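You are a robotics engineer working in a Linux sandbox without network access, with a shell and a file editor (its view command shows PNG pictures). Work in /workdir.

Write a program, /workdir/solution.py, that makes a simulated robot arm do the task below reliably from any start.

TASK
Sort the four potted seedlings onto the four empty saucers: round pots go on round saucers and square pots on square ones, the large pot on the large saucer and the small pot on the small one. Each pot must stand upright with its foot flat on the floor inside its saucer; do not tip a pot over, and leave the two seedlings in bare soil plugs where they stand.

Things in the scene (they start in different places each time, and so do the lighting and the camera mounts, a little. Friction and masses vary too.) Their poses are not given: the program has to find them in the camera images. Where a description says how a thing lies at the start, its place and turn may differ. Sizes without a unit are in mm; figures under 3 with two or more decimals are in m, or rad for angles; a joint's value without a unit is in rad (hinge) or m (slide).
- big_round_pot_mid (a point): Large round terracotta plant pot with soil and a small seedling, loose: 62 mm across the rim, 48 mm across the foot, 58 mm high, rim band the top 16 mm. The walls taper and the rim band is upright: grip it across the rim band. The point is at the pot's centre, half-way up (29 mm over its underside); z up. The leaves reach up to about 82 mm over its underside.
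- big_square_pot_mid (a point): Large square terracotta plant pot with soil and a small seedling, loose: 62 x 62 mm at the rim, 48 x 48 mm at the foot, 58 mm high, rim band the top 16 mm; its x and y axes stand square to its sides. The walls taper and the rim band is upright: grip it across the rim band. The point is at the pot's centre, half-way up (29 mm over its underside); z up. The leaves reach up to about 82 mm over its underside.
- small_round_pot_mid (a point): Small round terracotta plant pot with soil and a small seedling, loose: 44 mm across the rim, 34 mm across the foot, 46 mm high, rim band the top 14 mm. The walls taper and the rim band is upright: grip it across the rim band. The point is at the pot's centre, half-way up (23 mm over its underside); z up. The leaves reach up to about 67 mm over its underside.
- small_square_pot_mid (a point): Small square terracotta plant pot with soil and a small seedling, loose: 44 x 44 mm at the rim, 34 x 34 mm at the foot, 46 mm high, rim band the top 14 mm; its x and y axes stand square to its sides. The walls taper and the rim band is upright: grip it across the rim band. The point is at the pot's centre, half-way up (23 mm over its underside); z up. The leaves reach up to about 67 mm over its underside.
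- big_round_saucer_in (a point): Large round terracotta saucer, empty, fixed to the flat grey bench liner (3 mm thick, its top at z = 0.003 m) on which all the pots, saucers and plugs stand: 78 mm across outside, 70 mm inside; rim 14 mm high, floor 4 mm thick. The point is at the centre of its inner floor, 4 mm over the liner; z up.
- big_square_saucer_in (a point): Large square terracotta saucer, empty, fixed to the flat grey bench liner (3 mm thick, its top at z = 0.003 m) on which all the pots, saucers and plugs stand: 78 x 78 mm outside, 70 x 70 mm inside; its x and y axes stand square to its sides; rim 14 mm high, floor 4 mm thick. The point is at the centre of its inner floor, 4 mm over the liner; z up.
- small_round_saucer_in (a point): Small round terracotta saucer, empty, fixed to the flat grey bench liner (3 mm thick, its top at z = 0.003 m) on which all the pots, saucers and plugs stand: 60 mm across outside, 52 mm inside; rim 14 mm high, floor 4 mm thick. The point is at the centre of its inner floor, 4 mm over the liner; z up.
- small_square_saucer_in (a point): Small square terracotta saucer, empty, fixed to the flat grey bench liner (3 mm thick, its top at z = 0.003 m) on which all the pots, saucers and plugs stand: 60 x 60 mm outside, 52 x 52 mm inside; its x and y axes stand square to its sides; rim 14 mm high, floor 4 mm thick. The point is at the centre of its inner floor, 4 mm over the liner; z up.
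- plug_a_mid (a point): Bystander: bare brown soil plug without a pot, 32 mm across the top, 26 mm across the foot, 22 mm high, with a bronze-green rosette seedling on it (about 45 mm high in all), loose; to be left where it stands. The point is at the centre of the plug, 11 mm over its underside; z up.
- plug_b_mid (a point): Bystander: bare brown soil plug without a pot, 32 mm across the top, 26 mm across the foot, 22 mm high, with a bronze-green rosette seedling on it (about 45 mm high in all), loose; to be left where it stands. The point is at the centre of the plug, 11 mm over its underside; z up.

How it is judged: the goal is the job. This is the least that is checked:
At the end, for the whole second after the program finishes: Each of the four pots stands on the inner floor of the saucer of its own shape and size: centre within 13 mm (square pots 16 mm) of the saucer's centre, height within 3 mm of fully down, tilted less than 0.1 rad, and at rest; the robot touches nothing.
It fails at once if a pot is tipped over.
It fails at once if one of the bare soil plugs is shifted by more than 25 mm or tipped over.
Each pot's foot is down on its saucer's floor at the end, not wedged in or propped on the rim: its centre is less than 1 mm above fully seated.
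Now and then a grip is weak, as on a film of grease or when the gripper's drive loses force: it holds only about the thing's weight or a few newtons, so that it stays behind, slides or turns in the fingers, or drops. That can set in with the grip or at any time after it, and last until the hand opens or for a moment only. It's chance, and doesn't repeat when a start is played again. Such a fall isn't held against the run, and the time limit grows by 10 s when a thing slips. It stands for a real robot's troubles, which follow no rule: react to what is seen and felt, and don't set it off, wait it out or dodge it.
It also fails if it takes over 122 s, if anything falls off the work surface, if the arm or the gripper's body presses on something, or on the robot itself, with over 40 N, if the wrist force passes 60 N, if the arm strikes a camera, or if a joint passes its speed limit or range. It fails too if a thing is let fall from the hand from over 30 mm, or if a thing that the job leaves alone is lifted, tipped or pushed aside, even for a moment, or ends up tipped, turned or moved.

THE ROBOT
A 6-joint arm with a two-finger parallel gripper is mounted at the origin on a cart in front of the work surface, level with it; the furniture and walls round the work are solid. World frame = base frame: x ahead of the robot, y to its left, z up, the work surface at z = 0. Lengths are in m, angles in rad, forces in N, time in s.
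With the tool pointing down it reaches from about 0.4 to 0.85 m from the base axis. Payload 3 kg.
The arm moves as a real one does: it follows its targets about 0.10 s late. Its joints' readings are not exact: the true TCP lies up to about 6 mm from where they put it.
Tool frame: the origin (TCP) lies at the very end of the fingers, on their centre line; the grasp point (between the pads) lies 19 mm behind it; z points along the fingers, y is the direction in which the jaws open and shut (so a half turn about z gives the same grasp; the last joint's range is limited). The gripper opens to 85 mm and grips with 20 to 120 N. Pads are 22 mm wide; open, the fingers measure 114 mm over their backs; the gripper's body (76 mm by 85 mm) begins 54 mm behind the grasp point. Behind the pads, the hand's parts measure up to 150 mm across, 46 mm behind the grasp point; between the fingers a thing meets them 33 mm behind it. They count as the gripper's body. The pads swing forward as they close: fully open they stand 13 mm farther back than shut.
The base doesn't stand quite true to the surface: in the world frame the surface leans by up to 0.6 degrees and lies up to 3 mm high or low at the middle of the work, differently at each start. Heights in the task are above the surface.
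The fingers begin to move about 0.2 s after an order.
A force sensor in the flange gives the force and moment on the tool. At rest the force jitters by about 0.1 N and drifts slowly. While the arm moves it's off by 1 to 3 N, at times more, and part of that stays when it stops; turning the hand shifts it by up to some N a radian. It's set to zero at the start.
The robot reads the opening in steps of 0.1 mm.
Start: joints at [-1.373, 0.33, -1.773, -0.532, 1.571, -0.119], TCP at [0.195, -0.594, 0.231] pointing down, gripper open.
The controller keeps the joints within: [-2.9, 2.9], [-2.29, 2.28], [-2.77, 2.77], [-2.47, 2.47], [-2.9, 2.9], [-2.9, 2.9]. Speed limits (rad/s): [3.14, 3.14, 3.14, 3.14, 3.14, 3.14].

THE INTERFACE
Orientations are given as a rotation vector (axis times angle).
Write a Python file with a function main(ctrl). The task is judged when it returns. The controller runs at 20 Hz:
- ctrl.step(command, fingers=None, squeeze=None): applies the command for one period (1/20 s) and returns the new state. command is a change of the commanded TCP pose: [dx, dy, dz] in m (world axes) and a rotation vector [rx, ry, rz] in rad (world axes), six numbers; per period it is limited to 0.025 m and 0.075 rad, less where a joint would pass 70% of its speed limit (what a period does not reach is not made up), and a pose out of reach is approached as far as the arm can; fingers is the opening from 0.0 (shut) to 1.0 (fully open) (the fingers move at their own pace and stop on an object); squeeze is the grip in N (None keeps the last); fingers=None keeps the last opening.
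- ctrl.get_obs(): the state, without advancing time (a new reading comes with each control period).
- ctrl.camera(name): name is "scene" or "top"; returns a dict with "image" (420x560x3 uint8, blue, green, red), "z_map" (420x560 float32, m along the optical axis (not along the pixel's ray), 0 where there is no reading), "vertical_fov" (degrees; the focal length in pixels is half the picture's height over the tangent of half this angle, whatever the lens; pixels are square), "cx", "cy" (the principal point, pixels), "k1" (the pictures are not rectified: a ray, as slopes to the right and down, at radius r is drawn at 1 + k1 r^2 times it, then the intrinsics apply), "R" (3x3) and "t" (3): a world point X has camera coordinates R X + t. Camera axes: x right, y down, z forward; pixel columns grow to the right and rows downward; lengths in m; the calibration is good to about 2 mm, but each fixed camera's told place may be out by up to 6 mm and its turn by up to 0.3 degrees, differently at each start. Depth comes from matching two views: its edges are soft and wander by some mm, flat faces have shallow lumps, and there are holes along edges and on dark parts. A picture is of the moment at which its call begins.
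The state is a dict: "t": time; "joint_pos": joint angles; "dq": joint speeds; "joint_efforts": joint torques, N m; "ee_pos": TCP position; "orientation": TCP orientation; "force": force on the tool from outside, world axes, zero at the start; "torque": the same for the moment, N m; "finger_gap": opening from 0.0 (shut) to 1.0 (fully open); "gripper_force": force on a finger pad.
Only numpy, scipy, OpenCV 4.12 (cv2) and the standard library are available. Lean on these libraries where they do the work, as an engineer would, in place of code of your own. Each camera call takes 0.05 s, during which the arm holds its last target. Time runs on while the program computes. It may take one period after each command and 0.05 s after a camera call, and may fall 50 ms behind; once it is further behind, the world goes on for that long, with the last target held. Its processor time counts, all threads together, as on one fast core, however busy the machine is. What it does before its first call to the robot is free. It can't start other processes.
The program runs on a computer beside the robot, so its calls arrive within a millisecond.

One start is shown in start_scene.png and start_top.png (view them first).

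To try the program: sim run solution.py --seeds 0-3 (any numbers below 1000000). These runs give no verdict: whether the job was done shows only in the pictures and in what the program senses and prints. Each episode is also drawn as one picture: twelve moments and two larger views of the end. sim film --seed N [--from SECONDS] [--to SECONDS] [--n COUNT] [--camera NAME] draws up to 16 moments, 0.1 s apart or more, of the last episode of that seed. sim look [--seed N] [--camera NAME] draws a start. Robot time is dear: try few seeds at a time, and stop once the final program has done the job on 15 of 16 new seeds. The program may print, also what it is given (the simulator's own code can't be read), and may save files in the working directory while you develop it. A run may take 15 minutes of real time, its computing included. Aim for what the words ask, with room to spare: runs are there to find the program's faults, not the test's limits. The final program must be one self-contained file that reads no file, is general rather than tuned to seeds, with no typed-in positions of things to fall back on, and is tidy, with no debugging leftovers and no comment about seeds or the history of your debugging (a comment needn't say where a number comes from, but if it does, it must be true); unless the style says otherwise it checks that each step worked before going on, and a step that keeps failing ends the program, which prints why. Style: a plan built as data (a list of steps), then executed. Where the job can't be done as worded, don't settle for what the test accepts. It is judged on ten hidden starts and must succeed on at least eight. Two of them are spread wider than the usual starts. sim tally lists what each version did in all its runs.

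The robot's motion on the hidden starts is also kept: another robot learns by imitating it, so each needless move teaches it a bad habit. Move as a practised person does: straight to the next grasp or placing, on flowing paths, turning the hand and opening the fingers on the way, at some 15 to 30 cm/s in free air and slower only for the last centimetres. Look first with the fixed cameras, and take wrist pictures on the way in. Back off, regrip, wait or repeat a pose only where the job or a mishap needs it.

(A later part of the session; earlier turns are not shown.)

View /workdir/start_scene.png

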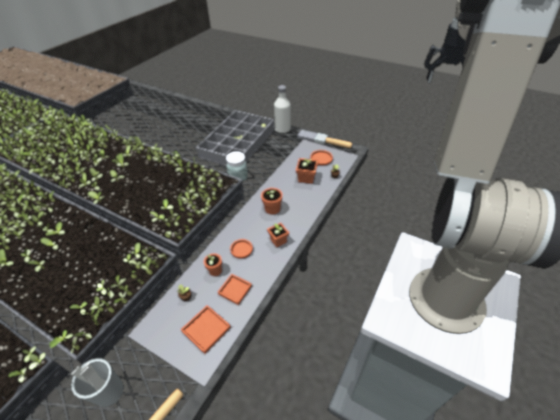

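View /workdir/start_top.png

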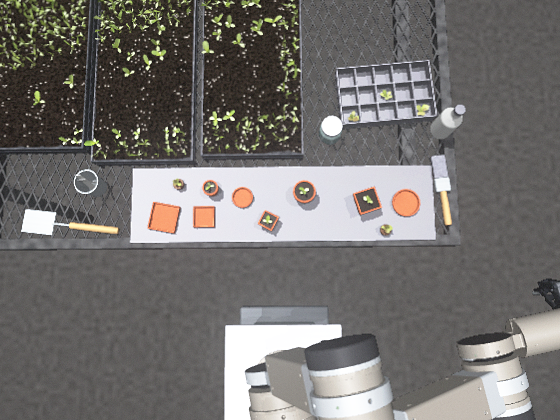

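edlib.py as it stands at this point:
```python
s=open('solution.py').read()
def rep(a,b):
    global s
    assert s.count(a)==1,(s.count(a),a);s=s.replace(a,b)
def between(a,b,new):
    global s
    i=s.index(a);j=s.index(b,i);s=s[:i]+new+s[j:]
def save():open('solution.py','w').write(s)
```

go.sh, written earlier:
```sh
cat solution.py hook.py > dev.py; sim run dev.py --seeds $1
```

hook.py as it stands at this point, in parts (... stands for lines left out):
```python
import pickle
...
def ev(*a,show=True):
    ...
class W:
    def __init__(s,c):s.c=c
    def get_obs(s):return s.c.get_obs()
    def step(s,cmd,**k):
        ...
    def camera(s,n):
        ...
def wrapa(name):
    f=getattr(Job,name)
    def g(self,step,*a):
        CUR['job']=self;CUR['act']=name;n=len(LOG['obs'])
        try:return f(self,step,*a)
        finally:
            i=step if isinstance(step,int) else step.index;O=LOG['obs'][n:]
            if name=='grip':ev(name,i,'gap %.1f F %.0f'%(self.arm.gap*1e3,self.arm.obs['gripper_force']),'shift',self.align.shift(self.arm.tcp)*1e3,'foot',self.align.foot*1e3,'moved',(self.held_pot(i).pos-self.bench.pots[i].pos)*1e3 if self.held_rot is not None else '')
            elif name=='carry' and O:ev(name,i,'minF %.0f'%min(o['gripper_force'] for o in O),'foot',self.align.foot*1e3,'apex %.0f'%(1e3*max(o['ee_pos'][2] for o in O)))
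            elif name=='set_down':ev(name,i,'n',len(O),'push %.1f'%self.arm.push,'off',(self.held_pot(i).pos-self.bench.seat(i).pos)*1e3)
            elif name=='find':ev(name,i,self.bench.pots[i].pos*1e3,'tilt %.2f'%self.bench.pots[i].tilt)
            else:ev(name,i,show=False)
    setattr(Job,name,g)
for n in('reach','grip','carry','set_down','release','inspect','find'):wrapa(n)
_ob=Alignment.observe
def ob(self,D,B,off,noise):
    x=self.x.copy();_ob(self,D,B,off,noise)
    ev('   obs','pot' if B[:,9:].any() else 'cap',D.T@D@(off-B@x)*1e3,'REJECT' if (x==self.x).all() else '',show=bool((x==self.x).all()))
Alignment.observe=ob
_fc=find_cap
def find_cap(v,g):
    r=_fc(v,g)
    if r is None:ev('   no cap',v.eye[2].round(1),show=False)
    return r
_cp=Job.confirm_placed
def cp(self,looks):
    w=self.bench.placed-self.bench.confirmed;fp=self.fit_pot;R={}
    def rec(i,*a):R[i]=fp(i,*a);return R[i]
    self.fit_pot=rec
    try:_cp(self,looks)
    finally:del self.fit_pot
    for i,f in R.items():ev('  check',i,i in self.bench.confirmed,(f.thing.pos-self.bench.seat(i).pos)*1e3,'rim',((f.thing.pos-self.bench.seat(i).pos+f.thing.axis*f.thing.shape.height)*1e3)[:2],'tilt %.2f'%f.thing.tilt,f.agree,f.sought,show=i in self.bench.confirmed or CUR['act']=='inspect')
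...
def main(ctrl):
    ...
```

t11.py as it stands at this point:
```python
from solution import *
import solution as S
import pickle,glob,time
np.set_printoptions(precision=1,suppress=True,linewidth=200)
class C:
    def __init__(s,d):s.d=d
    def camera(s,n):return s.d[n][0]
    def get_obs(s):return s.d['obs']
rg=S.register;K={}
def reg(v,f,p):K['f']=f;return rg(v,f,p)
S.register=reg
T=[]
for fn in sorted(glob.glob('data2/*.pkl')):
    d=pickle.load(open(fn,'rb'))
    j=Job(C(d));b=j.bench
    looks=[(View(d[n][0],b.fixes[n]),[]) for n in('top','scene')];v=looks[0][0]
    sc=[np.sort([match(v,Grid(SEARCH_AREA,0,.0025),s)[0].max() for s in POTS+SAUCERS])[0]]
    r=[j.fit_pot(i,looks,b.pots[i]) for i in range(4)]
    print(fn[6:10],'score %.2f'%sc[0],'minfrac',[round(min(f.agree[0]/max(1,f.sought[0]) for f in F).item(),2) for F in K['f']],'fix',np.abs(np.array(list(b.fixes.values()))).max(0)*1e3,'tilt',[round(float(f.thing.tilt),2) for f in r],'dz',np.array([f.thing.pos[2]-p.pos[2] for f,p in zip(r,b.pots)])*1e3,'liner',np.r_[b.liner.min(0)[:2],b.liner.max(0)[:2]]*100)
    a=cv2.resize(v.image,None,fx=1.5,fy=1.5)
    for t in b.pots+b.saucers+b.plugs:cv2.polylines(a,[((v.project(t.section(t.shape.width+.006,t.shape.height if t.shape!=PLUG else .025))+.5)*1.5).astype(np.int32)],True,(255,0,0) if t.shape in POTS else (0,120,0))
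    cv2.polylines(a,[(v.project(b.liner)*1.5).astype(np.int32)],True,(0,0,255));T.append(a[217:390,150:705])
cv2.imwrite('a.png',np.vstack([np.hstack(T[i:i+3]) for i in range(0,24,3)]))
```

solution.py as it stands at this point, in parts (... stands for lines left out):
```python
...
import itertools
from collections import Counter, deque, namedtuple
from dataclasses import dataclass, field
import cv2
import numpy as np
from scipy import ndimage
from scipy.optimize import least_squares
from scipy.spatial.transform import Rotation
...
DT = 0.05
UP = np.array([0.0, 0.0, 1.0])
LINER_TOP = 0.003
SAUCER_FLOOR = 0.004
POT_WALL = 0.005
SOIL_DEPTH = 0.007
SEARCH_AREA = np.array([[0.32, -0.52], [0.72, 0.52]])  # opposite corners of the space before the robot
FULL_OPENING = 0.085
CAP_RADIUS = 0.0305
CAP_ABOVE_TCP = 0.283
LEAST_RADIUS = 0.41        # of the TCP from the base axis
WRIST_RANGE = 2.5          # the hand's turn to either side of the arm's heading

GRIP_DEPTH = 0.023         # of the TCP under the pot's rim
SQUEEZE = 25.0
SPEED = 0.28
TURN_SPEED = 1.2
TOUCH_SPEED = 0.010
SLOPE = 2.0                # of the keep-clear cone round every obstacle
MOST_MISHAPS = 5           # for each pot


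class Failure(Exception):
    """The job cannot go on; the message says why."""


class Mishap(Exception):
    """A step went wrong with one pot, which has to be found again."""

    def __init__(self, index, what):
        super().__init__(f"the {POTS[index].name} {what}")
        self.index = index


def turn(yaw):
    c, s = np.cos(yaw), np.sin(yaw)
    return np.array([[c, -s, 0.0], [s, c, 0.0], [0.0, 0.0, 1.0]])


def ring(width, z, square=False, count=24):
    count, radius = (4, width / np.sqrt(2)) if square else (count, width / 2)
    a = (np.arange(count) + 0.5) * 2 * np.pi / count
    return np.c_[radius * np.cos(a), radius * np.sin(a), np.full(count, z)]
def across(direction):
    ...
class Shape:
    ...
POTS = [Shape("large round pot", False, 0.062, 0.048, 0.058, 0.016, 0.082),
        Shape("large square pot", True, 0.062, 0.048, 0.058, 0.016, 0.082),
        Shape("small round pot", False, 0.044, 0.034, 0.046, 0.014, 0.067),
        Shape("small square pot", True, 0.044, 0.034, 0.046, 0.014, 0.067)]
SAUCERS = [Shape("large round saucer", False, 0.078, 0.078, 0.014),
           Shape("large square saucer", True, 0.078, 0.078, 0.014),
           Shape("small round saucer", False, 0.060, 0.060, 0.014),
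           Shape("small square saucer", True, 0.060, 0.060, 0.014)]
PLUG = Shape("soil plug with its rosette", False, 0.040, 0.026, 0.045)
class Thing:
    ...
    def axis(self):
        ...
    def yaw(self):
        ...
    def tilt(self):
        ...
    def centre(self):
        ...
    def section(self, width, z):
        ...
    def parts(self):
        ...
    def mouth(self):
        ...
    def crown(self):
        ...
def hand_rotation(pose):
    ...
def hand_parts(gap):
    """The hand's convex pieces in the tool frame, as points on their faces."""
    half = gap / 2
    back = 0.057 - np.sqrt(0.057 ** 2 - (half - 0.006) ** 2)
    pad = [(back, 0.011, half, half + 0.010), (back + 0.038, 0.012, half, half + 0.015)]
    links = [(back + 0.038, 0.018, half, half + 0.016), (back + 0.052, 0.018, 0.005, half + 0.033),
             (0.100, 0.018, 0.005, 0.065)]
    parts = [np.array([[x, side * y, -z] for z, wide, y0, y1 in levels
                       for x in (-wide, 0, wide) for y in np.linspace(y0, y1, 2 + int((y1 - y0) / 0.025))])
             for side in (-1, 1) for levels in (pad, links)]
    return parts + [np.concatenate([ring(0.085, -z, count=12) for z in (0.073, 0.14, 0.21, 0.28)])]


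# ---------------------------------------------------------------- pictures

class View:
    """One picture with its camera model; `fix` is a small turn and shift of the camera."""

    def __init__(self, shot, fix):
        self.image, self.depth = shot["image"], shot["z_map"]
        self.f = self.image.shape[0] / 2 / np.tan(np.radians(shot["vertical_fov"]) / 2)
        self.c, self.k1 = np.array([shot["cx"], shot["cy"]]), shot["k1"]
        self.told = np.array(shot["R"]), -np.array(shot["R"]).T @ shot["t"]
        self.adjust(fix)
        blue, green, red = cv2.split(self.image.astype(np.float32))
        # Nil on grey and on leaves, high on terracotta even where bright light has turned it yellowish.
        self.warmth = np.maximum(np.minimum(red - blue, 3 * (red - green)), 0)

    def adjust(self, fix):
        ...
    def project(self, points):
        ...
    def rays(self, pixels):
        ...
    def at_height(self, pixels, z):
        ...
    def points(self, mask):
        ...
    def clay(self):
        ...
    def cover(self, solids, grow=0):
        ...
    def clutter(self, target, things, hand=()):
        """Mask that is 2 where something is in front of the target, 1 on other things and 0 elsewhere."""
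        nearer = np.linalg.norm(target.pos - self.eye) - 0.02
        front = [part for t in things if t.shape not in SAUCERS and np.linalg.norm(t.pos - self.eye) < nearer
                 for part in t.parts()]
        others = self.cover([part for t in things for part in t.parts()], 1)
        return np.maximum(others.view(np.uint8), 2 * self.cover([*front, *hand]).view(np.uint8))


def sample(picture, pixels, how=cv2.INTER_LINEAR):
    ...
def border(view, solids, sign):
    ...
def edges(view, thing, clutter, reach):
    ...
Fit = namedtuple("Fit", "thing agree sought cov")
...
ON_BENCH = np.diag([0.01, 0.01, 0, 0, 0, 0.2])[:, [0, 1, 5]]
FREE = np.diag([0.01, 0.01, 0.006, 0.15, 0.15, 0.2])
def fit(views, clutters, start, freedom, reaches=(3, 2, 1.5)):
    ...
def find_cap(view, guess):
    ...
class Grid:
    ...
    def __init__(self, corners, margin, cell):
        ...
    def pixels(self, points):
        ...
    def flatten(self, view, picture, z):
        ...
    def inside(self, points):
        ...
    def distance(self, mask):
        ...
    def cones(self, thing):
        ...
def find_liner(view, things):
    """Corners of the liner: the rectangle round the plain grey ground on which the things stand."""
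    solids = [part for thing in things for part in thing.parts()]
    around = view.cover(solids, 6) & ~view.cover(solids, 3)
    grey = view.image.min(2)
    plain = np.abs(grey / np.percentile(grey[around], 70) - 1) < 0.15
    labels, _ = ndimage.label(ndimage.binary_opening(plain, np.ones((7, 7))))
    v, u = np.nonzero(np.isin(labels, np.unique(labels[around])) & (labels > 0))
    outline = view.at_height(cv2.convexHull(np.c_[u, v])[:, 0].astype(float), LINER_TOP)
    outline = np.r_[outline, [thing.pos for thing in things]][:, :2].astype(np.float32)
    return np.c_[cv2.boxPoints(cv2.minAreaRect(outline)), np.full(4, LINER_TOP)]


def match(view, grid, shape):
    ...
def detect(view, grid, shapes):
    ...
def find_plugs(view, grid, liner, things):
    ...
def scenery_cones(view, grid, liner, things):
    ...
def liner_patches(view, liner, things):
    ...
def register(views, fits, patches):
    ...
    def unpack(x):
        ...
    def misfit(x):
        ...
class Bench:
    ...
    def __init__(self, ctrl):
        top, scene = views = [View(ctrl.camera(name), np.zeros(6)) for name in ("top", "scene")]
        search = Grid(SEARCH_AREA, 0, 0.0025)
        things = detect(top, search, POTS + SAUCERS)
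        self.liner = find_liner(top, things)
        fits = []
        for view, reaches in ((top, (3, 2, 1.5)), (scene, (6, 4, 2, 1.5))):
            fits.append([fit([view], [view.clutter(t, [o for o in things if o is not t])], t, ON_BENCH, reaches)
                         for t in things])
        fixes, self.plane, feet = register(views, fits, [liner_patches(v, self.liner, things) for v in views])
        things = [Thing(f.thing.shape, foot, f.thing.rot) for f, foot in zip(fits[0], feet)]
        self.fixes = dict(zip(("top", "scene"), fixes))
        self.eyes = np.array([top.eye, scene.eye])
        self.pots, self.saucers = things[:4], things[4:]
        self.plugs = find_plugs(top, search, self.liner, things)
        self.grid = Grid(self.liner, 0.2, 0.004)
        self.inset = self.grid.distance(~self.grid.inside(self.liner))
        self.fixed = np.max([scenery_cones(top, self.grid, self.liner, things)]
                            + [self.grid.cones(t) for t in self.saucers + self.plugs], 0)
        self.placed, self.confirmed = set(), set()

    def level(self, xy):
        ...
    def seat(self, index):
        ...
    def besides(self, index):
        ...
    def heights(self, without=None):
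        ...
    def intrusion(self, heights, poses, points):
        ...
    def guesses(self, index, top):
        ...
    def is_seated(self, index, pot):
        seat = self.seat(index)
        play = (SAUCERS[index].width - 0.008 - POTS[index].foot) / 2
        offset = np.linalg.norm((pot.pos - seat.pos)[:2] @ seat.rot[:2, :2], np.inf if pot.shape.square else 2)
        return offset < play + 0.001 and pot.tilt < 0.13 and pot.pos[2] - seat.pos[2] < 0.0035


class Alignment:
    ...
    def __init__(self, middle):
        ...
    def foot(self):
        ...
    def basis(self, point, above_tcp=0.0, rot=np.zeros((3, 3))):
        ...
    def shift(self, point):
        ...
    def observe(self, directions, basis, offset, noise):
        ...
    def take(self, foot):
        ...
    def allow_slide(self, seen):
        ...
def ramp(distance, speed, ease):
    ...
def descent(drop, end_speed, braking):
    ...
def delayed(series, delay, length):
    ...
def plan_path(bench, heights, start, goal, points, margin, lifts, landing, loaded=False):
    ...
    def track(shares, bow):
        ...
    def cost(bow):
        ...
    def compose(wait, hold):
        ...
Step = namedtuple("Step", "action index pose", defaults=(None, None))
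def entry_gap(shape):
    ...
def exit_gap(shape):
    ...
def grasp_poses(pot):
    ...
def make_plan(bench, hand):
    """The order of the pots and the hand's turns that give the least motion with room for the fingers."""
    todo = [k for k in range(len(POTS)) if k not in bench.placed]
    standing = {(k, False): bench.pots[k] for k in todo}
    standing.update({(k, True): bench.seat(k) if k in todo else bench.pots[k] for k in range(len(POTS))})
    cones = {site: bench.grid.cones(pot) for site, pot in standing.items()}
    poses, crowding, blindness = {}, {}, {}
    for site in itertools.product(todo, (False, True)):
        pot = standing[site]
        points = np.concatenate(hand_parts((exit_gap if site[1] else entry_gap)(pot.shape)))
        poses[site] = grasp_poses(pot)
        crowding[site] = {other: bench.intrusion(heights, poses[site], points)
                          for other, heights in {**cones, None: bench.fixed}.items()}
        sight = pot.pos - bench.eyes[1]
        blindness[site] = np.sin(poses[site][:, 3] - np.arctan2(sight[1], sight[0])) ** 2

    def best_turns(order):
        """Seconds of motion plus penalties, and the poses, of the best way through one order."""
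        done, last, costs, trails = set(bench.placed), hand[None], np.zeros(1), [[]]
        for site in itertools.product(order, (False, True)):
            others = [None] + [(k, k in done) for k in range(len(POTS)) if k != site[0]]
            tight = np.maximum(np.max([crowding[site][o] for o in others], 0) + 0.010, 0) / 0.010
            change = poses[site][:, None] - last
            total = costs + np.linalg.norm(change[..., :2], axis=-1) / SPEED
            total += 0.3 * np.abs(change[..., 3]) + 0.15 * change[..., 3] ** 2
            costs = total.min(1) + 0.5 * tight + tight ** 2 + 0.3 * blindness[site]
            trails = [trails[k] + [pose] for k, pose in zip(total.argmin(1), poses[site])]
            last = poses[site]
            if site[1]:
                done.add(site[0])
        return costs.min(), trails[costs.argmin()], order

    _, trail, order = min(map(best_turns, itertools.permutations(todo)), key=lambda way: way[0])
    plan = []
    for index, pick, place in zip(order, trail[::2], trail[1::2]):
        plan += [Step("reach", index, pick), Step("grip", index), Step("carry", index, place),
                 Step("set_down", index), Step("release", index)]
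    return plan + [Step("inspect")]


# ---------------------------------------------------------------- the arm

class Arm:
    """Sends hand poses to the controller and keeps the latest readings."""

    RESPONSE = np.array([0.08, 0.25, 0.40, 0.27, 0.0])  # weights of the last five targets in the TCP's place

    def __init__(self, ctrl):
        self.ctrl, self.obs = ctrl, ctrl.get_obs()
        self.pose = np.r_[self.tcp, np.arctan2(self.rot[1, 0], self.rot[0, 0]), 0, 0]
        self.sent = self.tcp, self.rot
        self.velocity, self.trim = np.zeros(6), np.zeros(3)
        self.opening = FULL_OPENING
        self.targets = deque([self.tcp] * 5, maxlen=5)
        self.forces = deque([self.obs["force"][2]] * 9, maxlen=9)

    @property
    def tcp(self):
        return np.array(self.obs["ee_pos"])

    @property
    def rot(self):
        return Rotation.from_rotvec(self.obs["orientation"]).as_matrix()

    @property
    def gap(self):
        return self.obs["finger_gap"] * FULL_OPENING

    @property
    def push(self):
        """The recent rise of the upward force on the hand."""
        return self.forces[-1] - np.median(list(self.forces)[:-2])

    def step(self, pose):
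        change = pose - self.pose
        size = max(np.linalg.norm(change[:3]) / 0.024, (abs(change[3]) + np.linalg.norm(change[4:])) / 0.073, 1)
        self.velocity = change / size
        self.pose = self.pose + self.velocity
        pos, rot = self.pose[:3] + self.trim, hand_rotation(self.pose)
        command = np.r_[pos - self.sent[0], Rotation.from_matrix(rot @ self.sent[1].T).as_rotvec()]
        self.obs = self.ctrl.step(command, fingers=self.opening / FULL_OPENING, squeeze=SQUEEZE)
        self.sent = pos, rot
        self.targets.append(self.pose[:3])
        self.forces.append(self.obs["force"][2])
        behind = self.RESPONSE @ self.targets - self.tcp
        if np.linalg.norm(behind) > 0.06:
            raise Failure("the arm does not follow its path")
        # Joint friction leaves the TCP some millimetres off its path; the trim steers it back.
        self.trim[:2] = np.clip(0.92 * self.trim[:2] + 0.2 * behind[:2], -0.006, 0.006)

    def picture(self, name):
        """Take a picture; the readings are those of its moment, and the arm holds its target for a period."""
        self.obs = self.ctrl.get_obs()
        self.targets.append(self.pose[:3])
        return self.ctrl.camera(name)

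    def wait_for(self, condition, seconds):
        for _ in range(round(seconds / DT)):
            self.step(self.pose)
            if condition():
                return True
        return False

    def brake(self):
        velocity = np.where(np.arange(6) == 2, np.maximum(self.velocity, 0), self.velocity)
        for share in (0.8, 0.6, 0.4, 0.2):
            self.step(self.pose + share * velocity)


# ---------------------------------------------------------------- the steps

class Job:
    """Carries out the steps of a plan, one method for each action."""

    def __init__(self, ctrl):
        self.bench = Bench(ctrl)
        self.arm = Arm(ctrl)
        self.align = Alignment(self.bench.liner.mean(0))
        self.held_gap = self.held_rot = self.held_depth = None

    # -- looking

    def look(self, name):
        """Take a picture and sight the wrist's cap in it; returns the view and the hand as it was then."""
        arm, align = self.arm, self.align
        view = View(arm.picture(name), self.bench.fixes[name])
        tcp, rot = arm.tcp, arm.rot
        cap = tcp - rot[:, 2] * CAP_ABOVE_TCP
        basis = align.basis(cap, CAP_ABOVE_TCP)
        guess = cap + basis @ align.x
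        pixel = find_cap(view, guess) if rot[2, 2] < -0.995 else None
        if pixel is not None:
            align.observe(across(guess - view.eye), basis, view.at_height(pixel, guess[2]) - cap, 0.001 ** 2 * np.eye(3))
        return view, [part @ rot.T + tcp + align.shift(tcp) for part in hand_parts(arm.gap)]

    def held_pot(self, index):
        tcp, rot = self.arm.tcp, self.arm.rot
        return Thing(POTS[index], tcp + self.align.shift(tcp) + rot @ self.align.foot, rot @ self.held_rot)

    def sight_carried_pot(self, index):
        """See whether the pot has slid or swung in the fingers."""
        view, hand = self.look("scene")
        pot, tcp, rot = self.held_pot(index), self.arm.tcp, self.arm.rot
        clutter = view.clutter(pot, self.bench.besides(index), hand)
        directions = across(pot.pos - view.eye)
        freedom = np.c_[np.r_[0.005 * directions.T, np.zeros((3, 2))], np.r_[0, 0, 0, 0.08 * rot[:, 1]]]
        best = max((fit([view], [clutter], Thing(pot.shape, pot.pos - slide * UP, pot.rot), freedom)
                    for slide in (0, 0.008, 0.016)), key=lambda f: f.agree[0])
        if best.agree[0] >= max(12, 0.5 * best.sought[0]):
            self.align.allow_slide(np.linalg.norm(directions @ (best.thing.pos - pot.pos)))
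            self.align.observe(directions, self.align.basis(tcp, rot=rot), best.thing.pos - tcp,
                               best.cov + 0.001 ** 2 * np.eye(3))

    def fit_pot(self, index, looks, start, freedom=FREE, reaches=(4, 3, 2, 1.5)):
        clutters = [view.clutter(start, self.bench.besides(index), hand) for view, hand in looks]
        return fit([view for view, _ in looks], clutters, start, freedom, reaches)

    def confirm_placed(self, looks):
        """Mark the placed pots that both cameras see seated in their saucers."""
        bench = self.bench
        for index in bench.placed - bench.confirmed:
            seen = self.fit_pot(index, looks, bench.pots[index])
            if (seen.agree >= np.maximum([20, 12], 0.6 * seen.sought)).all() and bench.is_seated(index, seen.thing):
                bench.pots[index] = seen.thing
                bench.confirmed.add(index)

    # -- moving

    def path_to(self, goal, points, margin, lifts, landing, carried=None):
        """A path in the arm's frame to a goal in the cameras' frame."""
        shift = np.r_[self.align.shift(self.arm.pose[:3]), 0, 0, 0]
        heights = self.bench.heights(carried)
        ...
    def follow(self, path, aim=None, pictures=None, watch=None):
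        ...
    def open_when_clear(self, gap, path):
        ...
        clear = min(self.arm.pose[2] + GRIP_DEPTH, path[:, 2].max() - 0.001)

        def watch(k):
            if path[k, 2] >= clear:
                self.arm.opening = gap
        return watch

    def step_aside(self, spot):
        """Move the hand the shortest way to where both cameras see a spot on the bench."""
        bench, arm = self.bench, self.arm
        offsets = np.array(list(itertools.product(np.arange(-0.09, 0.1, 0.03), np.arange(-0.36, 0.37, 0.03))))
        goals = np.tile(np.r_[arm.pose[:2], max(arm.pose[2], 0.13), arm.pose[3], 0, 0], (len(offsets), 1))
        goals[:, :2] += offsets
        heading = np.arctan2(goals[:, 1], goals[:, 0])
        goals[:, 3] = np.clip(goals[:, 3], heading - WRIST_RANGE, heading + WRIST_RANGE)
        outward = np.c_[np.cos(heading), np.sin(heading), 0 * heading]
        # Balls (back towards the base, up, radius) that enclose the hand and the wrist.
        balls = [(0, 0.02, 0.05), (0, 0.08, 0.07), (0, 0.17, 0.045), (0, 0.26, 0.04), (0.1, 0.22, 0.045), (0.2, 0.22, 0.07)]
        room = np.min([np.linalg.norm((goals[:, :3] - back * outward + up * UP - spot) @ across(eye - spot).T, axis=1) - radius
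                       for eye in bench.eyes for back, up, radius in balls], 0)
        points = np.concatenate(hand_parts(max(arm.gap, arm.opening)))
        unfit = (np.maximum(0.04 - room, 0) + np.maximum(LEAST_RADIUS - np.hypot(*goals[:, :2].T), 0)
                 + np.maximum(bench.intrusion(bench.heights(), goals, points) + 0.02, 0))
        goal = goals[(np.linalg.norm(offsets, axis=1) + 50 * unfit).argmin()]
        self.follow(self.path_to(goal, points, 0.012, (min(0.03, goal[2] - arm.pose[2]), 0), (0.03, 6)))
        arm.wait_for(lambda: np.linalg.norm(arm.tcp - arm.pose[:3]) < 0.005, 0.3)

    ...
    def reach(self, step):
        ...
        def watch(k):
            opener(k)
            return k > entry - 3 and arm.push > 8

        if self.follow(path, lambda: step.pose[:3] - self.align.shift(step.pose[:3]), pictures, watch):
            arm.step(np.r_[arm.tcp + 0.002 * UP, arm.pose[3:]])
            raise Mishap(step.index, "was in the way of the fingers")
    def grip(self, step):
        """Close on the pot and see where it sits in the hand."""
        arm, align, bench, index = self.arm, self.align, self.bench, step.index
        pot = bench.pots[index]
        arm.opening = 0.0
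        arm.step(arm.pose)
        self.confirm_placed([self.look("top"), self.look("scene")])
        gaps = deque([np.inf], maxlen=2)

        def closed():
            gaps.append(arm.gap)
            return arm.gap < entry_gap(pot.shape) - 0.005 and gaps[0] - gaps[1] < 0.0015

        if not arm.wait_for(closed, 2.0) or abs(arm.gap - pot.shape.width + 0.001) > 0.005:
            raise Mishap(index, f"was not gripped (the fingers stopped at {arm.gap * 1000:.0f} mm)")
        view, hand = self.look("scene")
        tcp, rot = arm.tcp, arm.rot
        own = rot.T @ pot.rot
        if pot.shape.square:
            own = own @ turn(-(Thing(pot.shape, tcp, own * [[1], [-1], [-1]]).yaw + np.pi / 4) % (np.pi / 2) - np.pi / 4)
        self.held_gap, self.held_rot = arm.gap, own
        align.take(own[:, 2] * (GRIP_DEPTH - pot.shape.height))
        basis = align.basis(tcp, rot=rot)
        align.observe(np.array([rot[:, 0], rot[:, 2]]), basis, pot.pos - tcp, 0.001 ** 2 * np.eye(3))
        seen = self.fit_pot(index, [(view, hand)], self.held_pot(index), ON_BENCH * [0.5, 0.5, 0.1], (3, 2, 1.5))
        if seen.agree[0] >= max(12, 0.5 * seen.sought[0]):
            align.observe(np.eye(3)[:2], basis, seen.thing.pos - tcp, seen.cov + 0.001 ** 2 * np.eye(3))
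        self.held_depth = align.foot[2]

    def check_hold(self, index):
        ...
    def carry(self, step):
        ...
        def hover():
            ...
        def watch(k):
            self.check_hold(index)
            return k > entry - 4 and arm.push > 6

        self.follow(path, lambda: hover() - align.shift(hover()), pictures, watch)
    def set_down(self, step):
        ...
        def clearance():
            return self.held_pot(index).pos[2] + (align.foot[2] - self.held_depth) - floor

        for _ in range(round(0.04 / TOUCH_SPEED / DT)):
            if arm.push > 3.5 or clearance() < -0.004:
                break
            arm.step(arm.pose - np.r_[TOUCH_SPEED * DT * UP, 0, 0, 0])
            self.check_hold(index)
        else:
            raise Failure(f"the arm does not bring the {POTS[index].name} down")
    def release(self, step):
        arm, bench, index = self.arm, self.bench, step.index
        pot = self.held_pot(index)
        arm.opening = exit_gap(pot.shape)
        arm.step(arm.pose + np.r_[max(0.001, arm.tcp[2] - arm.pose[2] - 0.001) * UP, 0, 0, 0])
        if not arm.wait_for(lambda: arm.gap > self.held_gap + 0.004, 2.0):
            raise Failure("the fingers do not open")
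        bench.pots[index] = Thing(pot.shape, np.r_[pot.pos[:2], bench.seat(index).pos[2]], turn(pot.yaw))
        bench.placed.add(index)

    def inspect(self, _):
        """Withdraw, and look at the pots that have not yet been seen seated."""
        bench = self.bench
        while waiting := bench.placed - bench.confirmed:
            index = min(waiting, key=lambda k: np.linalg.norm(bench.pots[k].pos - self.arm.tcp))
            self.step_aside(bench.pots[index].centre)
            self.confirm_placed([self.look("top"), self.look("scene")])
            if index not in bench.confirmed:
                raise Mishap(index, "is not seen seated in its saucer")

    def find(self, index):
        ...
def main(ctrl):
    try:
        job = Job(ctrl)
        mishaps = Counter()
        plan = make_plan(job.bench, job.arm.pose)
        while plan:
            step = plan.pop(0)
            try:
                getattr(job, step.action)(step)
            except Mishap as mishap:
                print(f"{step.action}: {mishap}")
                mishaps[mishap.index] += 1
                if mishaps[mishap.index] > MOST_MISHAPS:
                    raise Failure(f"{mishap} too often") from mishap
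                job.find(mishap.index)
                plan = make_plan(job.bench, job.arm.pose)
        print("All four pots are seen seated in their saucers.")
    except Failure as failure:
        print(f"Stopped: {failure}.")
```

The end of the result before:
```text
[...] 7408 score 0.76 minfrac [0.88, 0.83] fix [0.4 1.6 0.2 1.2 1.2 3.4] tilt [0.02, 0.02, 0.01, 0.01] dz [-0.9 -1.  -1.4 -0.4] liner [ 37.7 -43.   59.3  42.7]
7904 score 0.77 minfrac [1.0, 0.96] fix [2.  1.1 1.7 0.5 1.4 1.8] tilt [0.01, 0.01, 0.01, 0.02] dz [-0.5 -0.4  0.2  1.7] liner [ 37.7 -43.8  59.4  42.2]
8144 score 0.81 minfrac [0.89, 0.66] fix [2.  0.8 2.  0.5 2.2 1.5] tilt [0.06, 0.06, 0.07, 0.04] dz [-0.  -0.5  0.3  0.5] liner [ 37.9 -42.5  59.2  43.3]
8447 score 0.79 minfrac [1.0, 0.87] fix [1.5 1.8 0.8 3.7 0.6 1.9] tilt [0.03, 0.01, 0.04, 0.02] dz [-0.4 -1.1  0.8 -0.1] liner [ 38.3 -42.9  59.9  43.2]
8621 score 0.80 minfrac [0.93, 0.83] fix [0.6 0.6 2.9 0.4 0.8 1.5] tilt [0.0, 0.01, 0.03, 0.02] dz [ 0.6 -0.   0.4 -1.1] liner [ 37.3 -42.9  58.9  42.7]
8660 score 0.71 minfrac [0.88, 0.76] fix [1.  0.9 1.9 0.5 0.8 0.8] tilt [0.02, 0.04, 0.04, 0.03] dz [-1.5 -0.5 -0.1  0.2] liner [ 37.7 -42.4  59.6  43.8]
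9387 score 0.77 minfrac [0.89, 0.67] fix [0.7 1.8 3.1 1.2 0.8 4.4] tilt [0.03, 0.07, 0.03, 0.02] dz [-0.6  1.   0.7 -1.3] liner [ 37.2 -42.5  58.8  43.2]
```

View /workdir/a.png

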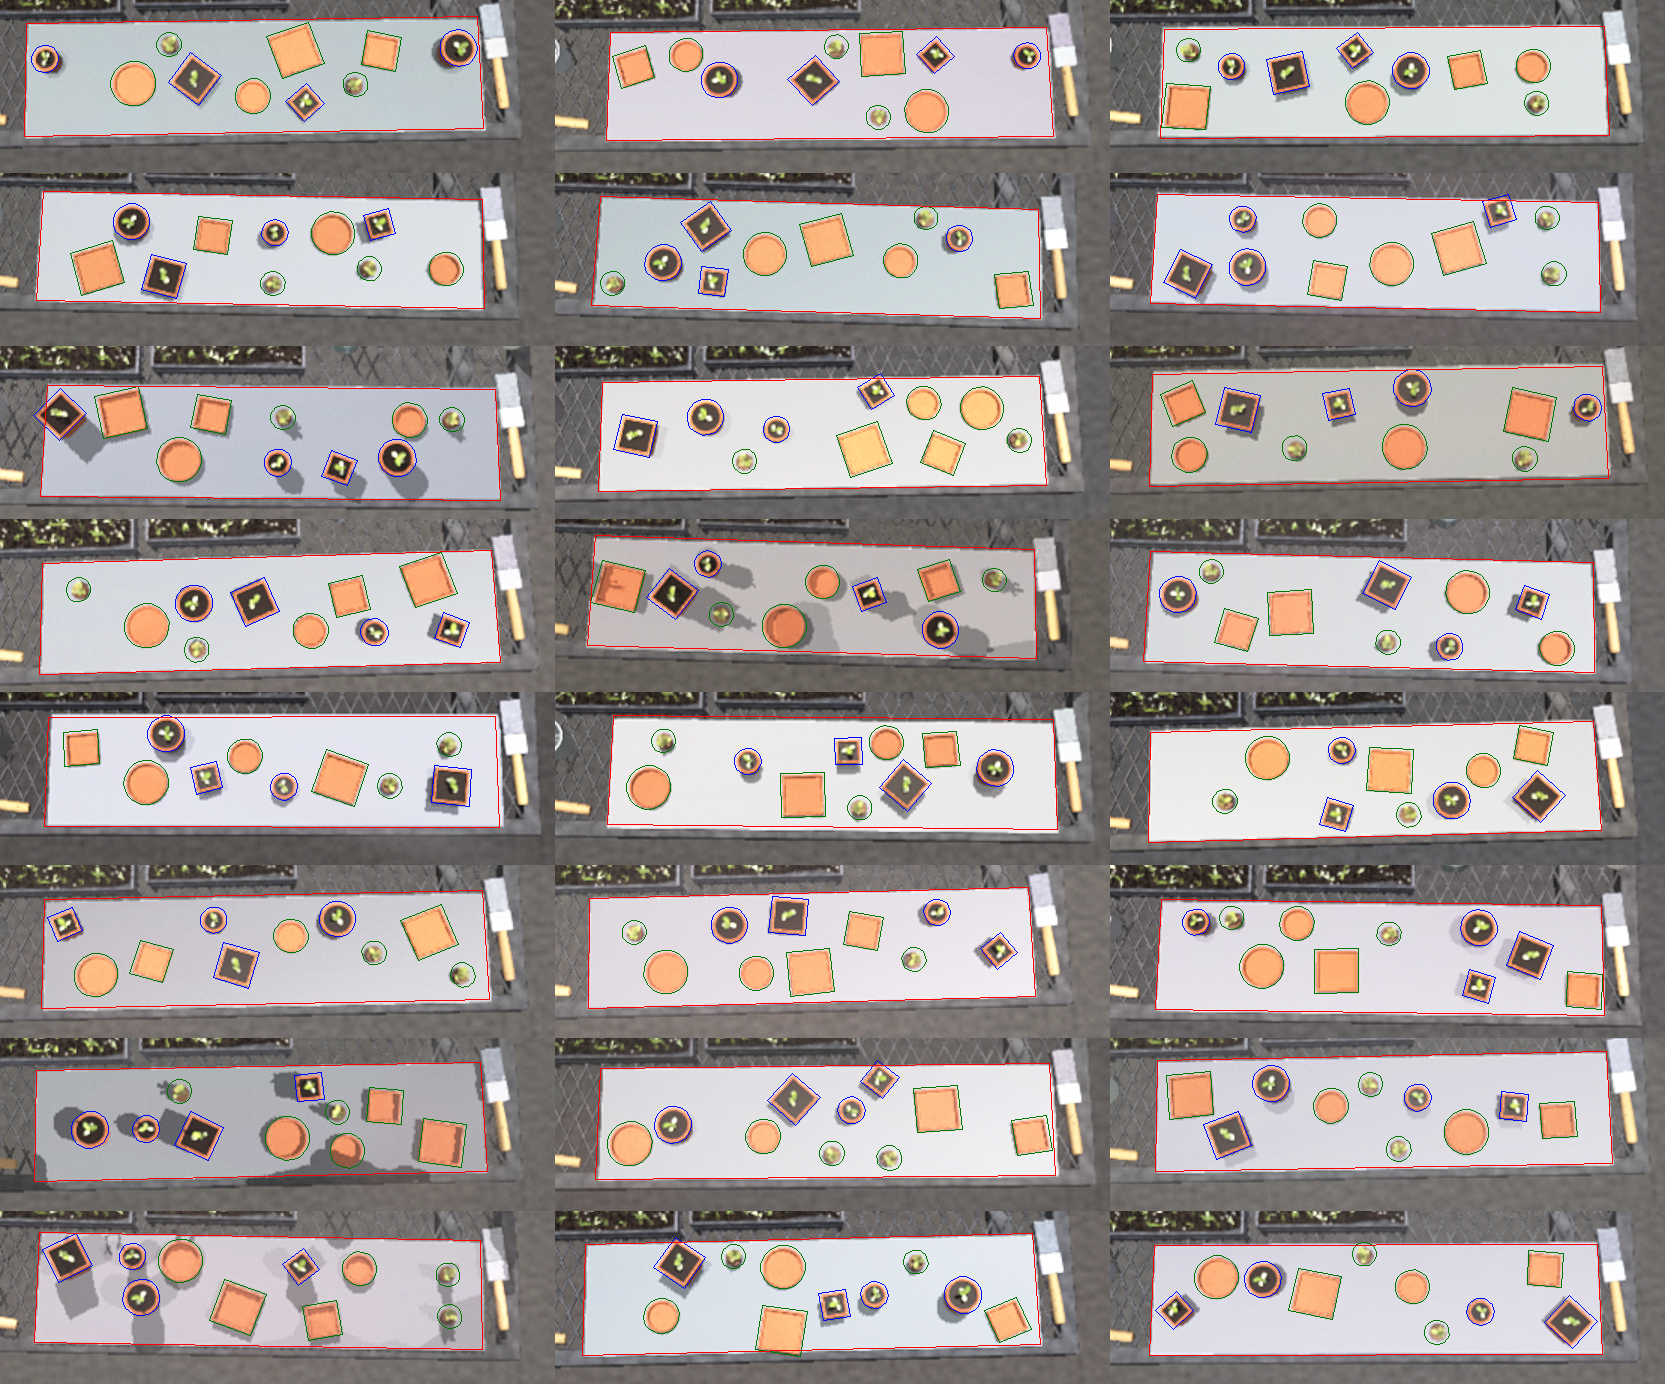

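```bash
cd /workdir; cat > ed5.py <<'E'
from edlib import *
between("class Mishap","\n\ndef turn",'''class Mishap(Exception):
    """A step went wrong with one pot, which has to be found again near `spot`."""

    def __init__(self, index, what, spot):
        super().__init__(f"the {POTS[index].name} {what}")
        self.index, self.spot = index, spot


class WeakGrip(Mishap):
    """The grip gave way as the lift began, with the pot still between the fingers."""
''')
rep('''    def __init__(self, shot, fix):
        self.image, self.depth = shot["image"], shot["z_map"]
''','''    def __init__(self, shot, fix=np.zeros(6), backdrop=False):
        self.image, self.depth, self.backdrop = shot["image"], shot["z_map"], backdrop
''')
rep('''"""One picture with its camera model; `fix` is a small turn and shift of the camera."""''','''"""One picture with its camera model.

    `fix` is a small turn and shift of the camera; `backdrop` masks fixed things coloured like terracotta.
    """''')
rep("View(ctrl.camera(name), np.zeros(6))","View(ctrl.camera(name))")
rep("others = self.cover([part for t in things for part in t.parts()], 1)","others = self.cover([part for t in things for part in t.parts()], 1) | self.backdrop")
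rep('''        fits = []
''','''        fits = []
''')
rep('''        self.fixes = dict(zip(("top", "scene"), fixes))
''','''        solids = [part for thing in things for part in thing.parts()]
        self.cameras = {name: (fix, ndimage.binary_dilation(view.clay() & ~view.cover(solids, 2), iterations=2))
                        for name, view, fix in zip(("top", "scene"), views, fixes)}
''')
rep("self.bench.fixes[name])","*self.bench.cameras[name])")
rep("        self.trim[:2] = np.clip(0.92 * self.trim[:2] + 0.2 * behind[:2], -0.006, 0.006)",
    "        if self.velocity.any():\n            self.trim[:2] = np.clip(0.92 * self.trim[:2] + 0.2 * behind[:2], -0.006, 0.006)")
rep('''    @property
    def push(self):''','''    @property
    def pinch(self):
        return self.obs["gripper_force"]

    @property
    def push(self):''')
between("    def confirm_placed","    # -- moving",'''    def confirm_placed(self, looks, in_sight=None):
        """Mark the placed pots that are seen seated; the arm is known not to hide the pot `in_sight`."""
        bench = self.bench
        for index in bench.placed - bench.confirmed:
            seen = self.fit_pot(index, looks, bench.pots[index])
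            least = np.maximum([18, 0 if index == in_sight else 12], 0.5 * seen.sought)
            if (seen.agree >= least).all() and bench.is_seated(index, seen.thing):
                bench.confirmed.add(index)

''')
between("    def step_aside","        bench, arm = self.bench, self.arm\n        offsets",'''    def step_aside(self, spots):
        """Move the hand a short way, to where both cameras see the first spot and if possible the others."""
''')
between("        room = np.min(","        goal = goals[",'''        room = [np.min([np.linalg.norm((goals[:, :3] - back * outward + up * UP - spot) @ across(eye - spot).T, axis=1)
                        - radius for eye in bench.eyes for back, up, radius in balls], 0) for spot in spots]
        hidden = np.clip(0.04 - np.array(room), 0, 0.04)
        points = np.concatenate(hand_parts(max(arm.gap, arm.opening)))
        unfit = (hidden[0] + 0.15 * hidden[1:].sum(0) + np.maximum(LEAST_RADIUS - np.hypot(*goals[:, :2].T), 0)
                 + np.maximum(bench.intrusion(bench.heights(), goals, points) + 0.02, 0))
''')
rep('''"was in the way of the fingers")''','''"was in the way of the fingers", step.pose[:3])''')
rep("gaps[0] - gaps[1] < 0.0015","abs(gaps[0] - gaps[1]) < 0.0015")
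rep("arm.gap < entry_gap(pot.shape) - 0.005 and","arm.gap < exit_gap(pot.shape) - 0.004 and")
rep('''mm)")
''','''mm)", pot.centre)
''')
between("        own = rot.T","        basis = align.basis(tcp, rot=rot)",'''        self.held_gap, self.held_rot = arm.gap, rot.T @ pot.rot
        align.take(self.held_rot[:, 2] * (GRIP_DEPTH - pot.shape.height))
''')
between("        self.held_depth = align.foot[2]\n\n    def check_hold","    def carry",'''        self.held_depth, self.grip_pose = align.foot[2], arm.pose
        bench.pots[index] = self.held_pot(index)

    def check_hold(self, index):
        arm = self.arm
        if arm.gap < self.held_gap - (0.003 if arm.pinch < 1 else 0.010):
            arm.opening = entry_gap(POTS[index])
            spot = np.r_[arm.tcp[:2], POTS[index].height / 2]
            arm.brake()
            raise Mishap(index, "slipped out of the fingers", spot)

    def loosen(self, step):
        """Go back down from a lift that has just begun, and open the fingers for a fresh grip."""
        arm = self.arm
        shares = ramp(np.linalg.norm((arm.pose - self.grip_pose)[:3]), 0.08, 0.25)
        self.follow(arm.pose + np.outer(shares, self.grip_pose - arm.pose), watch=lambda _: self.check_hold(step.index))
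        self.open_fingers(step.index)

    def open_fingers(self, index):
        arm = self.arm
        arm.opening = exit_gap(POTS[index])
        if not arm.wait_for(lambda: arm.gap > self.held_gap + 0.004, 2.0):
            raise Failure("the fingers do not open")

''')
rep('''            self.check_hold(index)
            return k > entry - 4''','''            self.check_hold(index)
            if arm.pinch < SQUEEZE / 2 and k < len(path) / 3 and np.linalg.norm((arm.pose - self.grip_pose)[:3]) < 0.02:
                raise WeakGrip(index, "was felt to slip as it was lifted", bench.pots[index].centre)
            return k > entry - 4''')
between("        arm.step(arm.pose + np.r_[max(0.001","        bench.pots[index] = Thing(pot.shape, np.r_[pot.pos[:2]",'''        arm.step(arm.pose + np.r_[max(0.0007, arm.tcp[2] - arm.pose[2] - 0.002) * UP, 0, 0, 0])
        self.open_fingers(index)
''')
between("        while waiting :=","\n\ndef main",'''        while waiting := sorted(bench.placed - bench.confirmed, key=lambda k: np.linalg.norm(bench.pots[k].pos - self.arm.tcp)):
            self.step_aside([bench.pots[k].centre for k in waiting])
            self.confirm_placed([self.look("top"), self.look("scene")], waiting[0])
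            if waiting[0] not in bench.confirmed:
                raise Mishap(waiting[0], "is not seen seated in its saucer", bench.pots[waiting[0]].centre)

    def find(self, index, spot):
        """Look for a pot after a mishap: first where it stood, else from beside the spot."""
        arm, bench = self.arm, self.bench
        last, was_placed = bench.pots[index], index in bench.placed
        bench.placed.discard(index)
        arm.opening = entry_gap(last.shape)
        arm.wait_for(lambda: arm.gap > last.shape.width + 0.004, 1.0)
        if not was_placed and last.tilt < UPRIGHT:
            seen = self.fit_pot(index, [self.look("scene")], last, ON_BENCH)
            if seen.agree[0] >= max(20, 0.75 * seen.sought[0]) and np.linalg.norm(seen.thing.pos - last.pos) < 0.005:
                bench.pots[index] = seen.thing
                return
        self.step_aside([spot])
        looks = [self.look("top"), self.look("scene")]
        fits = [self.fit_pot(index, looks, guess, reaches=(5, 3, 2, 1.5)) for guess in bench.guesses(index, looks[0][0])]
        seen = max(fits, key=lambda f: (1.5 * f.agree - 0.5 * f.sought).sum())
        pot = seen.thing
        if (seen.agree < np.maximum([15, 0], 0.45 * seen.sought)).any():
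            raise Failure(f"the {pot.shape.name} cannot be found again")
        if pot.tilt > 0.6:
            raise Failure(f"the {pot.shape.name} lies on its side")
        if bench.is_seated(index, pot):
            bench.placed.add(index)
            bench.confirmed.add(index)
        if pot.tilt < UPRIGHT:
            pot = Thing(pot.shape, pot.centre - UP * pot.shape.height / 2, turn(pot.yaw))
        bench.pots[index] = pot
''')
rep("pot.tilt < 0.13 and","pot.tilt < UPRIGHT and")
rep("MOST_MISHAPS =","UPRIGHT = 0.13             # a seen tilt under this is within the pictures' noise\nMOST_MISHAPS =")
rep('''                job.find(mishap.index)
                plan = make_plan(job.bench, job.arm.pose)
''','''                if isinstance(mishap, WeakGrip):
                    plan[:0] = [Step("loosen", mishap.index), Step("grip", mishap.index), step]
                else:
                    job.find(mishap.index, mishap.spot)
                    plan = make_plan(job.bench, job.arm.pose)
''')
rep("self.held_depth = None","self.held_depth = self.grip_pose = None")
save()
h=open('hook.py').read()
h=h.replace("def cp(self,looks):","def cp(self,looks,*aa):").replace("_cp(self,looks)","_cp(self,looks,*aa)").replace("b.fixes","b.cameras").replace("'inspect','find'):","'inspect','find','loosen'):")
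h=h.replace(",'moved',(self.held_pot(i).pos-self.bench.pots[i].pos)*1e3 if self.held_rot is not None else ''","")
h=h.replace("elif name=='carry' and O:ev(name,i,","elif name=='carry' and O:ev(name,i,'dgap %.1f'%(85*np.ptp([o['finger_gap'] for o in O])),")
open('hook.py','w').write(h)
E
python3 ed5.py; sed -i 's/b.fixes\[n\]/*b.cameras[n]/;s/np.abs(np.array(list(b.fixes.values()))).max(0)\*1e3/0/' t11.py; python3 t11.py | grep -o 'tilt.*liner' | sort | tail -30 | head -30 | cut -c1-70 | paste - -; sh go.sh 5,11,20,23 || true
```

```text
tilt [0.0, 0.01, 0.03, 0.02] dz [ 0.6 -0.   0.4 -1.1] liner	tilt [0.0, 0.03, 0.03, 0.0] dz [-1.  -1.2 -0.5 -0.7] liner
tilt [0.01, 0.01, 0.01, 0.02] dz [-0.5 -0.4  0.2  1.7] liner	tilt [0.01, 0.05, 0.02, 0.01] dz [-0.1 -1.6 -0.6 -1.2] liner
tilt [0.01, 0.06, 0.02, 0.05] dz [-0.4 -1.5 -1.2 -1.2] liner	tilt [0.02, 0.01, 0.03, 0.02] dz [ 0.  -1.   0.3  0. ] liner
tilt [0.02, 0.02, 0.01, 0.01] dz [-0.9 -1.  -1.4 -0.4] liner	tilt [0.02, 0.02, 0.02, 0.02] dz [ 0.1 -0.8  0.7 -0.2] liner
tilt [0.02, 0.02, 0.03, 0.04] dz [-0.3 -0.6 -0.4 -1. ] liner	tilt [0.02, 0.03, 0.12, 0.01] dz [-0.5 -0.6 -3.3 -1.2] liner
tilt [0.02, 0.04, 0.04, 0.03] dz [-1.5 -0.5 -0.1  0.2] liner	tilt [0.02, 0.06, 0.06, 0.01] dz [-1.  -1.  -0.6 -0.7] liner
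tilt [0.02, 0.07, 0.04, 0.02] dz [-0.3 -1.2 -0.4 -0. ] liner	tilt [0.03, 0.0, 0.03, 0.02] dz [-0.3 -0.7 -0.8 -0.5] liner
tilt [0.03, 0.01, 0.04, 0.02] dz [-0.4 -1.1  0.8 -0.1] liner	tilt [0.03, 0.02, 0.05, 0.06] dz [-0.1  0.1  0.2 -0.5] liner
tilt [0.03, 0.07, 0.03, 0.02] dz [-0.6  1.   0.7 -1.3] liner	tilt [0.03, 0.08, 0.05, 0.03] dz [ 0.2 -0.2  0.3 -0.6] liner
tilt [0.04, 0.0, 0.04, 0.02] dz [-0.8  0.7  0.2  1.1] liner	tilt [0.04, 0.01, 0.05, 0.03] dz [-0.4 -0.9  0.7 -0.6] liner
tilt [0.04, 0.02, 0.05, 0.04] dz [-0.   0.1  1.2  0. ] liner	tilt [0.05, 0.03, 0.07, 0.03] dz [ 1.  -0.6  0.5 -0.9] liner
tilt [0.05, 0.05, 0.06, 0.01] dz [-0.1 -0.8  0.4 -0.1] liner	tilt [0.06, 0.06, 0.07, 0.04] dz [-0.  -0.5  0.3  0.5] liner
seed 5: ran (27.53 s, 0.28 s of it while the program computed)
  peaks (forces smoothed over 0.04 s; joint_speed as a share of its limit): {'wrist_N': 14.98, 'joint_speed': 0.53}
  printed:
    4.23 grip 2 gap 42.8 F 25 shift [ 0.1 -1.4  1.8] foot [ 0.2  0.4 25.4]
    6.58 carry 2 dgap 0.0 minF 25 foot [ 0.4  0.3 25.6] apex 63
    7.13 set_down 2 n 11 push 6.6 off [ 1.2 -1.4 -0.3]
    8.98 grip 3 gap 43.4 F 26 shift [-0.1 -0.8  1.7] foot [ 0.2  0.1 23.5]
    10.88 carry 3 dgap 0.0 minF 26 foot [ 1.6 -0.2 23.7] apex 55
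    11.48 set_down 3 n 12 push 9.9 off [ 1.3 -0.8 -1.1]
    14.68   check 2 True [ 0.7  3.  -0.5] rim [ 1.9 -0.4] tilt 0.08 [24 31] [24 32]
    15.08 grip 1 gap 61.2 F 28 shift [ 0.2 -0.9  1.6] foot [-2.2  0.3 35.2]
    17.83 carry 1 dgap 0.0 minF 28 foot [-0.7  0.8 34.5] apex 121
    18.43 set_down 1 n 12 push 10.3 off [ 0.6 -1.3 -0.8]
    21.13 grip 0 gap 60.8 F 27 shift [-0.9 -0.6  1.7] foot [ 0.4  0.4 35.7]
    24.18 carry 0 dgap 0.0 minF 27 foot [-0.4  0.2 36.6] apex 129
    24.83 set_down 0 n 13 push 8.8 off [-0.   0.7 -2.2]
    26.13   check 0 True [ 0.7  5.1 -1.7] rim [0.9 1.5] tilt 0.06 [46 41] [46 45]
    26.13   check 1 True [-0.8  1.4 -1.3] rim [0.7 0.9] tilt 0.03 [49 61] [49 66]
    26.13   check 3 True [ 1.8  3.  -1.7] rim [ 1.6 -0.3] tilt 0.07 [32 26] [32 34]
    All four pots are seen seated in their saucers.
    log 2504
seed 11: ran (24.75 s, 0.45 s of it while the program computed)
  peaks (forces smoothed over 0.04 s; joint_speed as a share of its limit): {'wrist_N': 11.77, 'joint_speed': 0.5}
  printed:
    3.46 grip 3 gap 43.4 F 26 shift [-6.5 -0.5  4. ] foot [ 2.6  0.7 25.1]
    5.66 carry 3 dgap 0.0 minF 26 foot [ 4.4  0.9 23.6] apex 92
    5.91 set_down 3 n 5 push 10.0 off [0.5 0.  3. ]
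    7.71   check 3 True [0.6 2.3 0. ] rim [1.  1.1] tilt 0.03 [30 48] [30 50]
    8.11 grip 2 gap 43.0 F 25 shift [-7.2 -0.2  4. ] foot [-1.3  0.4 23.8]
    10.31 carry 2 dgap 0.3 minF 19 foot [-0.9  0.2 27.9] apex 60
    11.46 set_down 2 n 23 push 0.0 off [ 0.7 -0.7 -8.3]
    13.31 grip 0 gap 60.8 F 26 shift [-6.6  0.2  3.6] foot [ 0.9  0.1 36.6]
    15.96 carry 0 dgap 0.0 minF 26 foot [ 1.   0.7 36. ] apex 67
    16.21 set_down 0 n 5 push 4.8 off [0.9 0.9 2.8]
    18.61 grip 1 gap 61.2 F 30 shift [-8.9 -0.7  3.3] foot [ 1.3  0.1 35.2]
    20.61 carry 1 dgap 0.0 minF 29 foot [ 1.6  0.  35.3] apex 67
    20.76 set_down 1 n 3 push 6.0 off [-1.9 -2.5 -0.1]
    22.46   check 0 True [2.3 1.1 0.2] rim [1.1 0.3] tilt 0.03 [40 49] [40 52]
    22.46   check 1 False [ 2.7 -3.6 -1.9] rim [ 1.4 -2.2] tilt 0.03 [19 85] [63 93]
    22.46   check 2 False [ 0.2 -0.  -0.2] rim [0.2 1.2] tilt 0.03 [25  0] [25 27]
    inspect: the large square pot is not seen seated in its saucer
    23.21 find 1 [530.  279.7   4. ] tilt 0.00
    Stopped: the large square pot cannot be found again.
    log 1398
seed 20: ran (27.39 s, 0.29 s of it while the program computed)
  peaks (forces smoothed over 0.04 s; joint_speed as a share of its limit): {'wrist_N': 32.43, 'joint_speed': 0.35}
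  printed:
    5.04 grip 0 gap 61.0 F 26 shift [-3.1 -5.1  2.4] foot [ 0.5  0.4 34.9]
    7.79 carry 0 dgap 0.1 minF 26 foot [ 0.   0.5 35.6] apex 100
    8.04 set_down 0 n 5 push 5.7 off [-2.6 -0.7 -0.2]
    10.19   check 0 True [0.6 0.7 0.9] rim [0.4 0. ] tilt 0.01 [39 35] [39 49]
    10.59 grip 2 gap 43.0 F 25 shift [-3.2 -6.5  3. ] foot [-0.4  0.2 23.5]
    13.34 carry 2 dgap 0.0 minF 25 foot [-0.5  0.5 24.1] apex 105
    13.54 set_down 2 n 4 push 4.1 off [-3.2  0.5  0.2]
    15.14   check 2 True [-2.7  0.6  1. ] rim [0.2 0.2] tilt 0.06 [24 32] [24 33]
    15.54 grip 3 gap 43.5 F 26 shift [-3.8 -7.3  4.9] foot [ 0.5  0.1 23.9]
    17.39 carry 3 dgap 0.0 minF 26 foot [ 1.1  0.1 23.2] apex 63
    17.49 set_down 3 n 2 push 9.4 off [-2.2  1.   1.6]
    19.99   check 3 True [-0.4  0.3  0.9] rim [0.1 0.9] tilt 0.02 [32 36] [32 40]
    20.39 grip 1 gap 61.4 F 28 shift [-4.  -6.6  3.6] foot [ 2.3  0.4 35.7]
    20.64 carry 1 dgap 0.3 minF 10 foot [ 2.3  0.4 35.7] apex 38
    carry: the large square pot was felt to slip as it was lifted
    21.69 grip 1 gap 61.4 F 26 shift [-4.2 -6.3  3.6] foot [ 0.4  0.5 36.3]
    24.49 carry 1 dgap 0.1 minF 26 foot [ 1.5  0.8 36.8] apex 140
    24.69 set_down 1 n 4 push 6.3 off [ 0.6 -0.7  2.7]
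    25.99   check 1 True [ 3.3 -0.4  1.2] rim [0.6 2.1] tilt 0.06 [52 40] [52 47]
    All four pots are seen seated in their saucers.
    log 7904
seed 23: ran (22.32 s, 0.37 s of it while the program computed)
  peaks (forces smoothed over 0.04 s; joint_speed as a share of its limit): {'wrist_N': 15.67, 'joint_speed': 0.29}
  printed:
    3.12 grip 0 gap 60.8 F 25 shift [-2.8 -1.1 -0.6] foot [ 0.4  0.2 36.5]
    3.32 carry 0 dgap 0.5 minF 7 foot [ 0.4  0.2 36.5] apex 43
    carry: the large round pot was felt to slip as it was lifted
    4.27 grip 0 gap 60.8 F 27 shift [-3.1 -1.1 -0.7] foot [-1.1  0.1 35.4]
    6.47 carry 0 dgap 0.0 minF 25 foot [-0.8  0.3 35. ] apex 88
    6.77 set_down 0 n 6 push 3.6 off [-2.8  1.1 -0.1]
    9.12 grip 1 gap 61.2 F 29 shift [-2.  -1.7  0.1] foot [ 0.7  0.4 35.6]
    10.77 carry 1 dgap 0.0 minF 28 foot [ 0.9  0.6 35.5] apex 76
    11.27 set_down 1 n 10 push 11.4 off [1.2 0.6 0.7]
    13.02   check 1 True [ 2.5  1.9 -1.1] rim [1.2 0.6] tilt 0.03 [65 94] [65 94]
    13.42 grip 2 gap 43.0 F 25 shift [-2.4 -1.8  0.2] foot [-1.6  0.2 24. ]
    15.42 carry 2 dgap 0.1 minF 25 foot [-1.7  0.2 24.1] apex 61
    15.67 set_down 2 n 5 push 10.1 off [-1.9  0.2 -0.4]
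    17.12   check 0 True [ 0.3 -1.6 -0.9] rim [ 0.1 -0.7] tilt 0.02 [39 53] [39 55]
    17.12   check 2 True [-1.1  0.7 -0.3] rim [-0.3  0. ] tilt 0.02 [25 35] [25 36]
    17.52 grip 3 gap 43.4 F 26 shift [-3.6 -1.6 -0.1] foot [ 1.4  0.6 24.1]
    19.22 carry 3 dgap 0.0 minF 26 foot [ 1.9  0.8 24.1] apex 64
    19.62 set_down 3 n 8 push 8.1 off [-0.2  0.   0.5]
    20.92   check 3 True [-0.6  0.3 -0.5] rim [0.7 1. ] tilt 0.03 [32 29] [32 39]
    All four pots are seen seated in their saucers.
    log 3629
seed 5 drawn, picture: /workdir/pics/film_39_5.png
seed 11 drawn, picture: /workdir/pics/film_39_11.png
seed 20 drawn, picture: /workdir/pics/film_39_20.png
seed 23 drawn, picture: /workdir/pics/film_39_23.png
4 run
```

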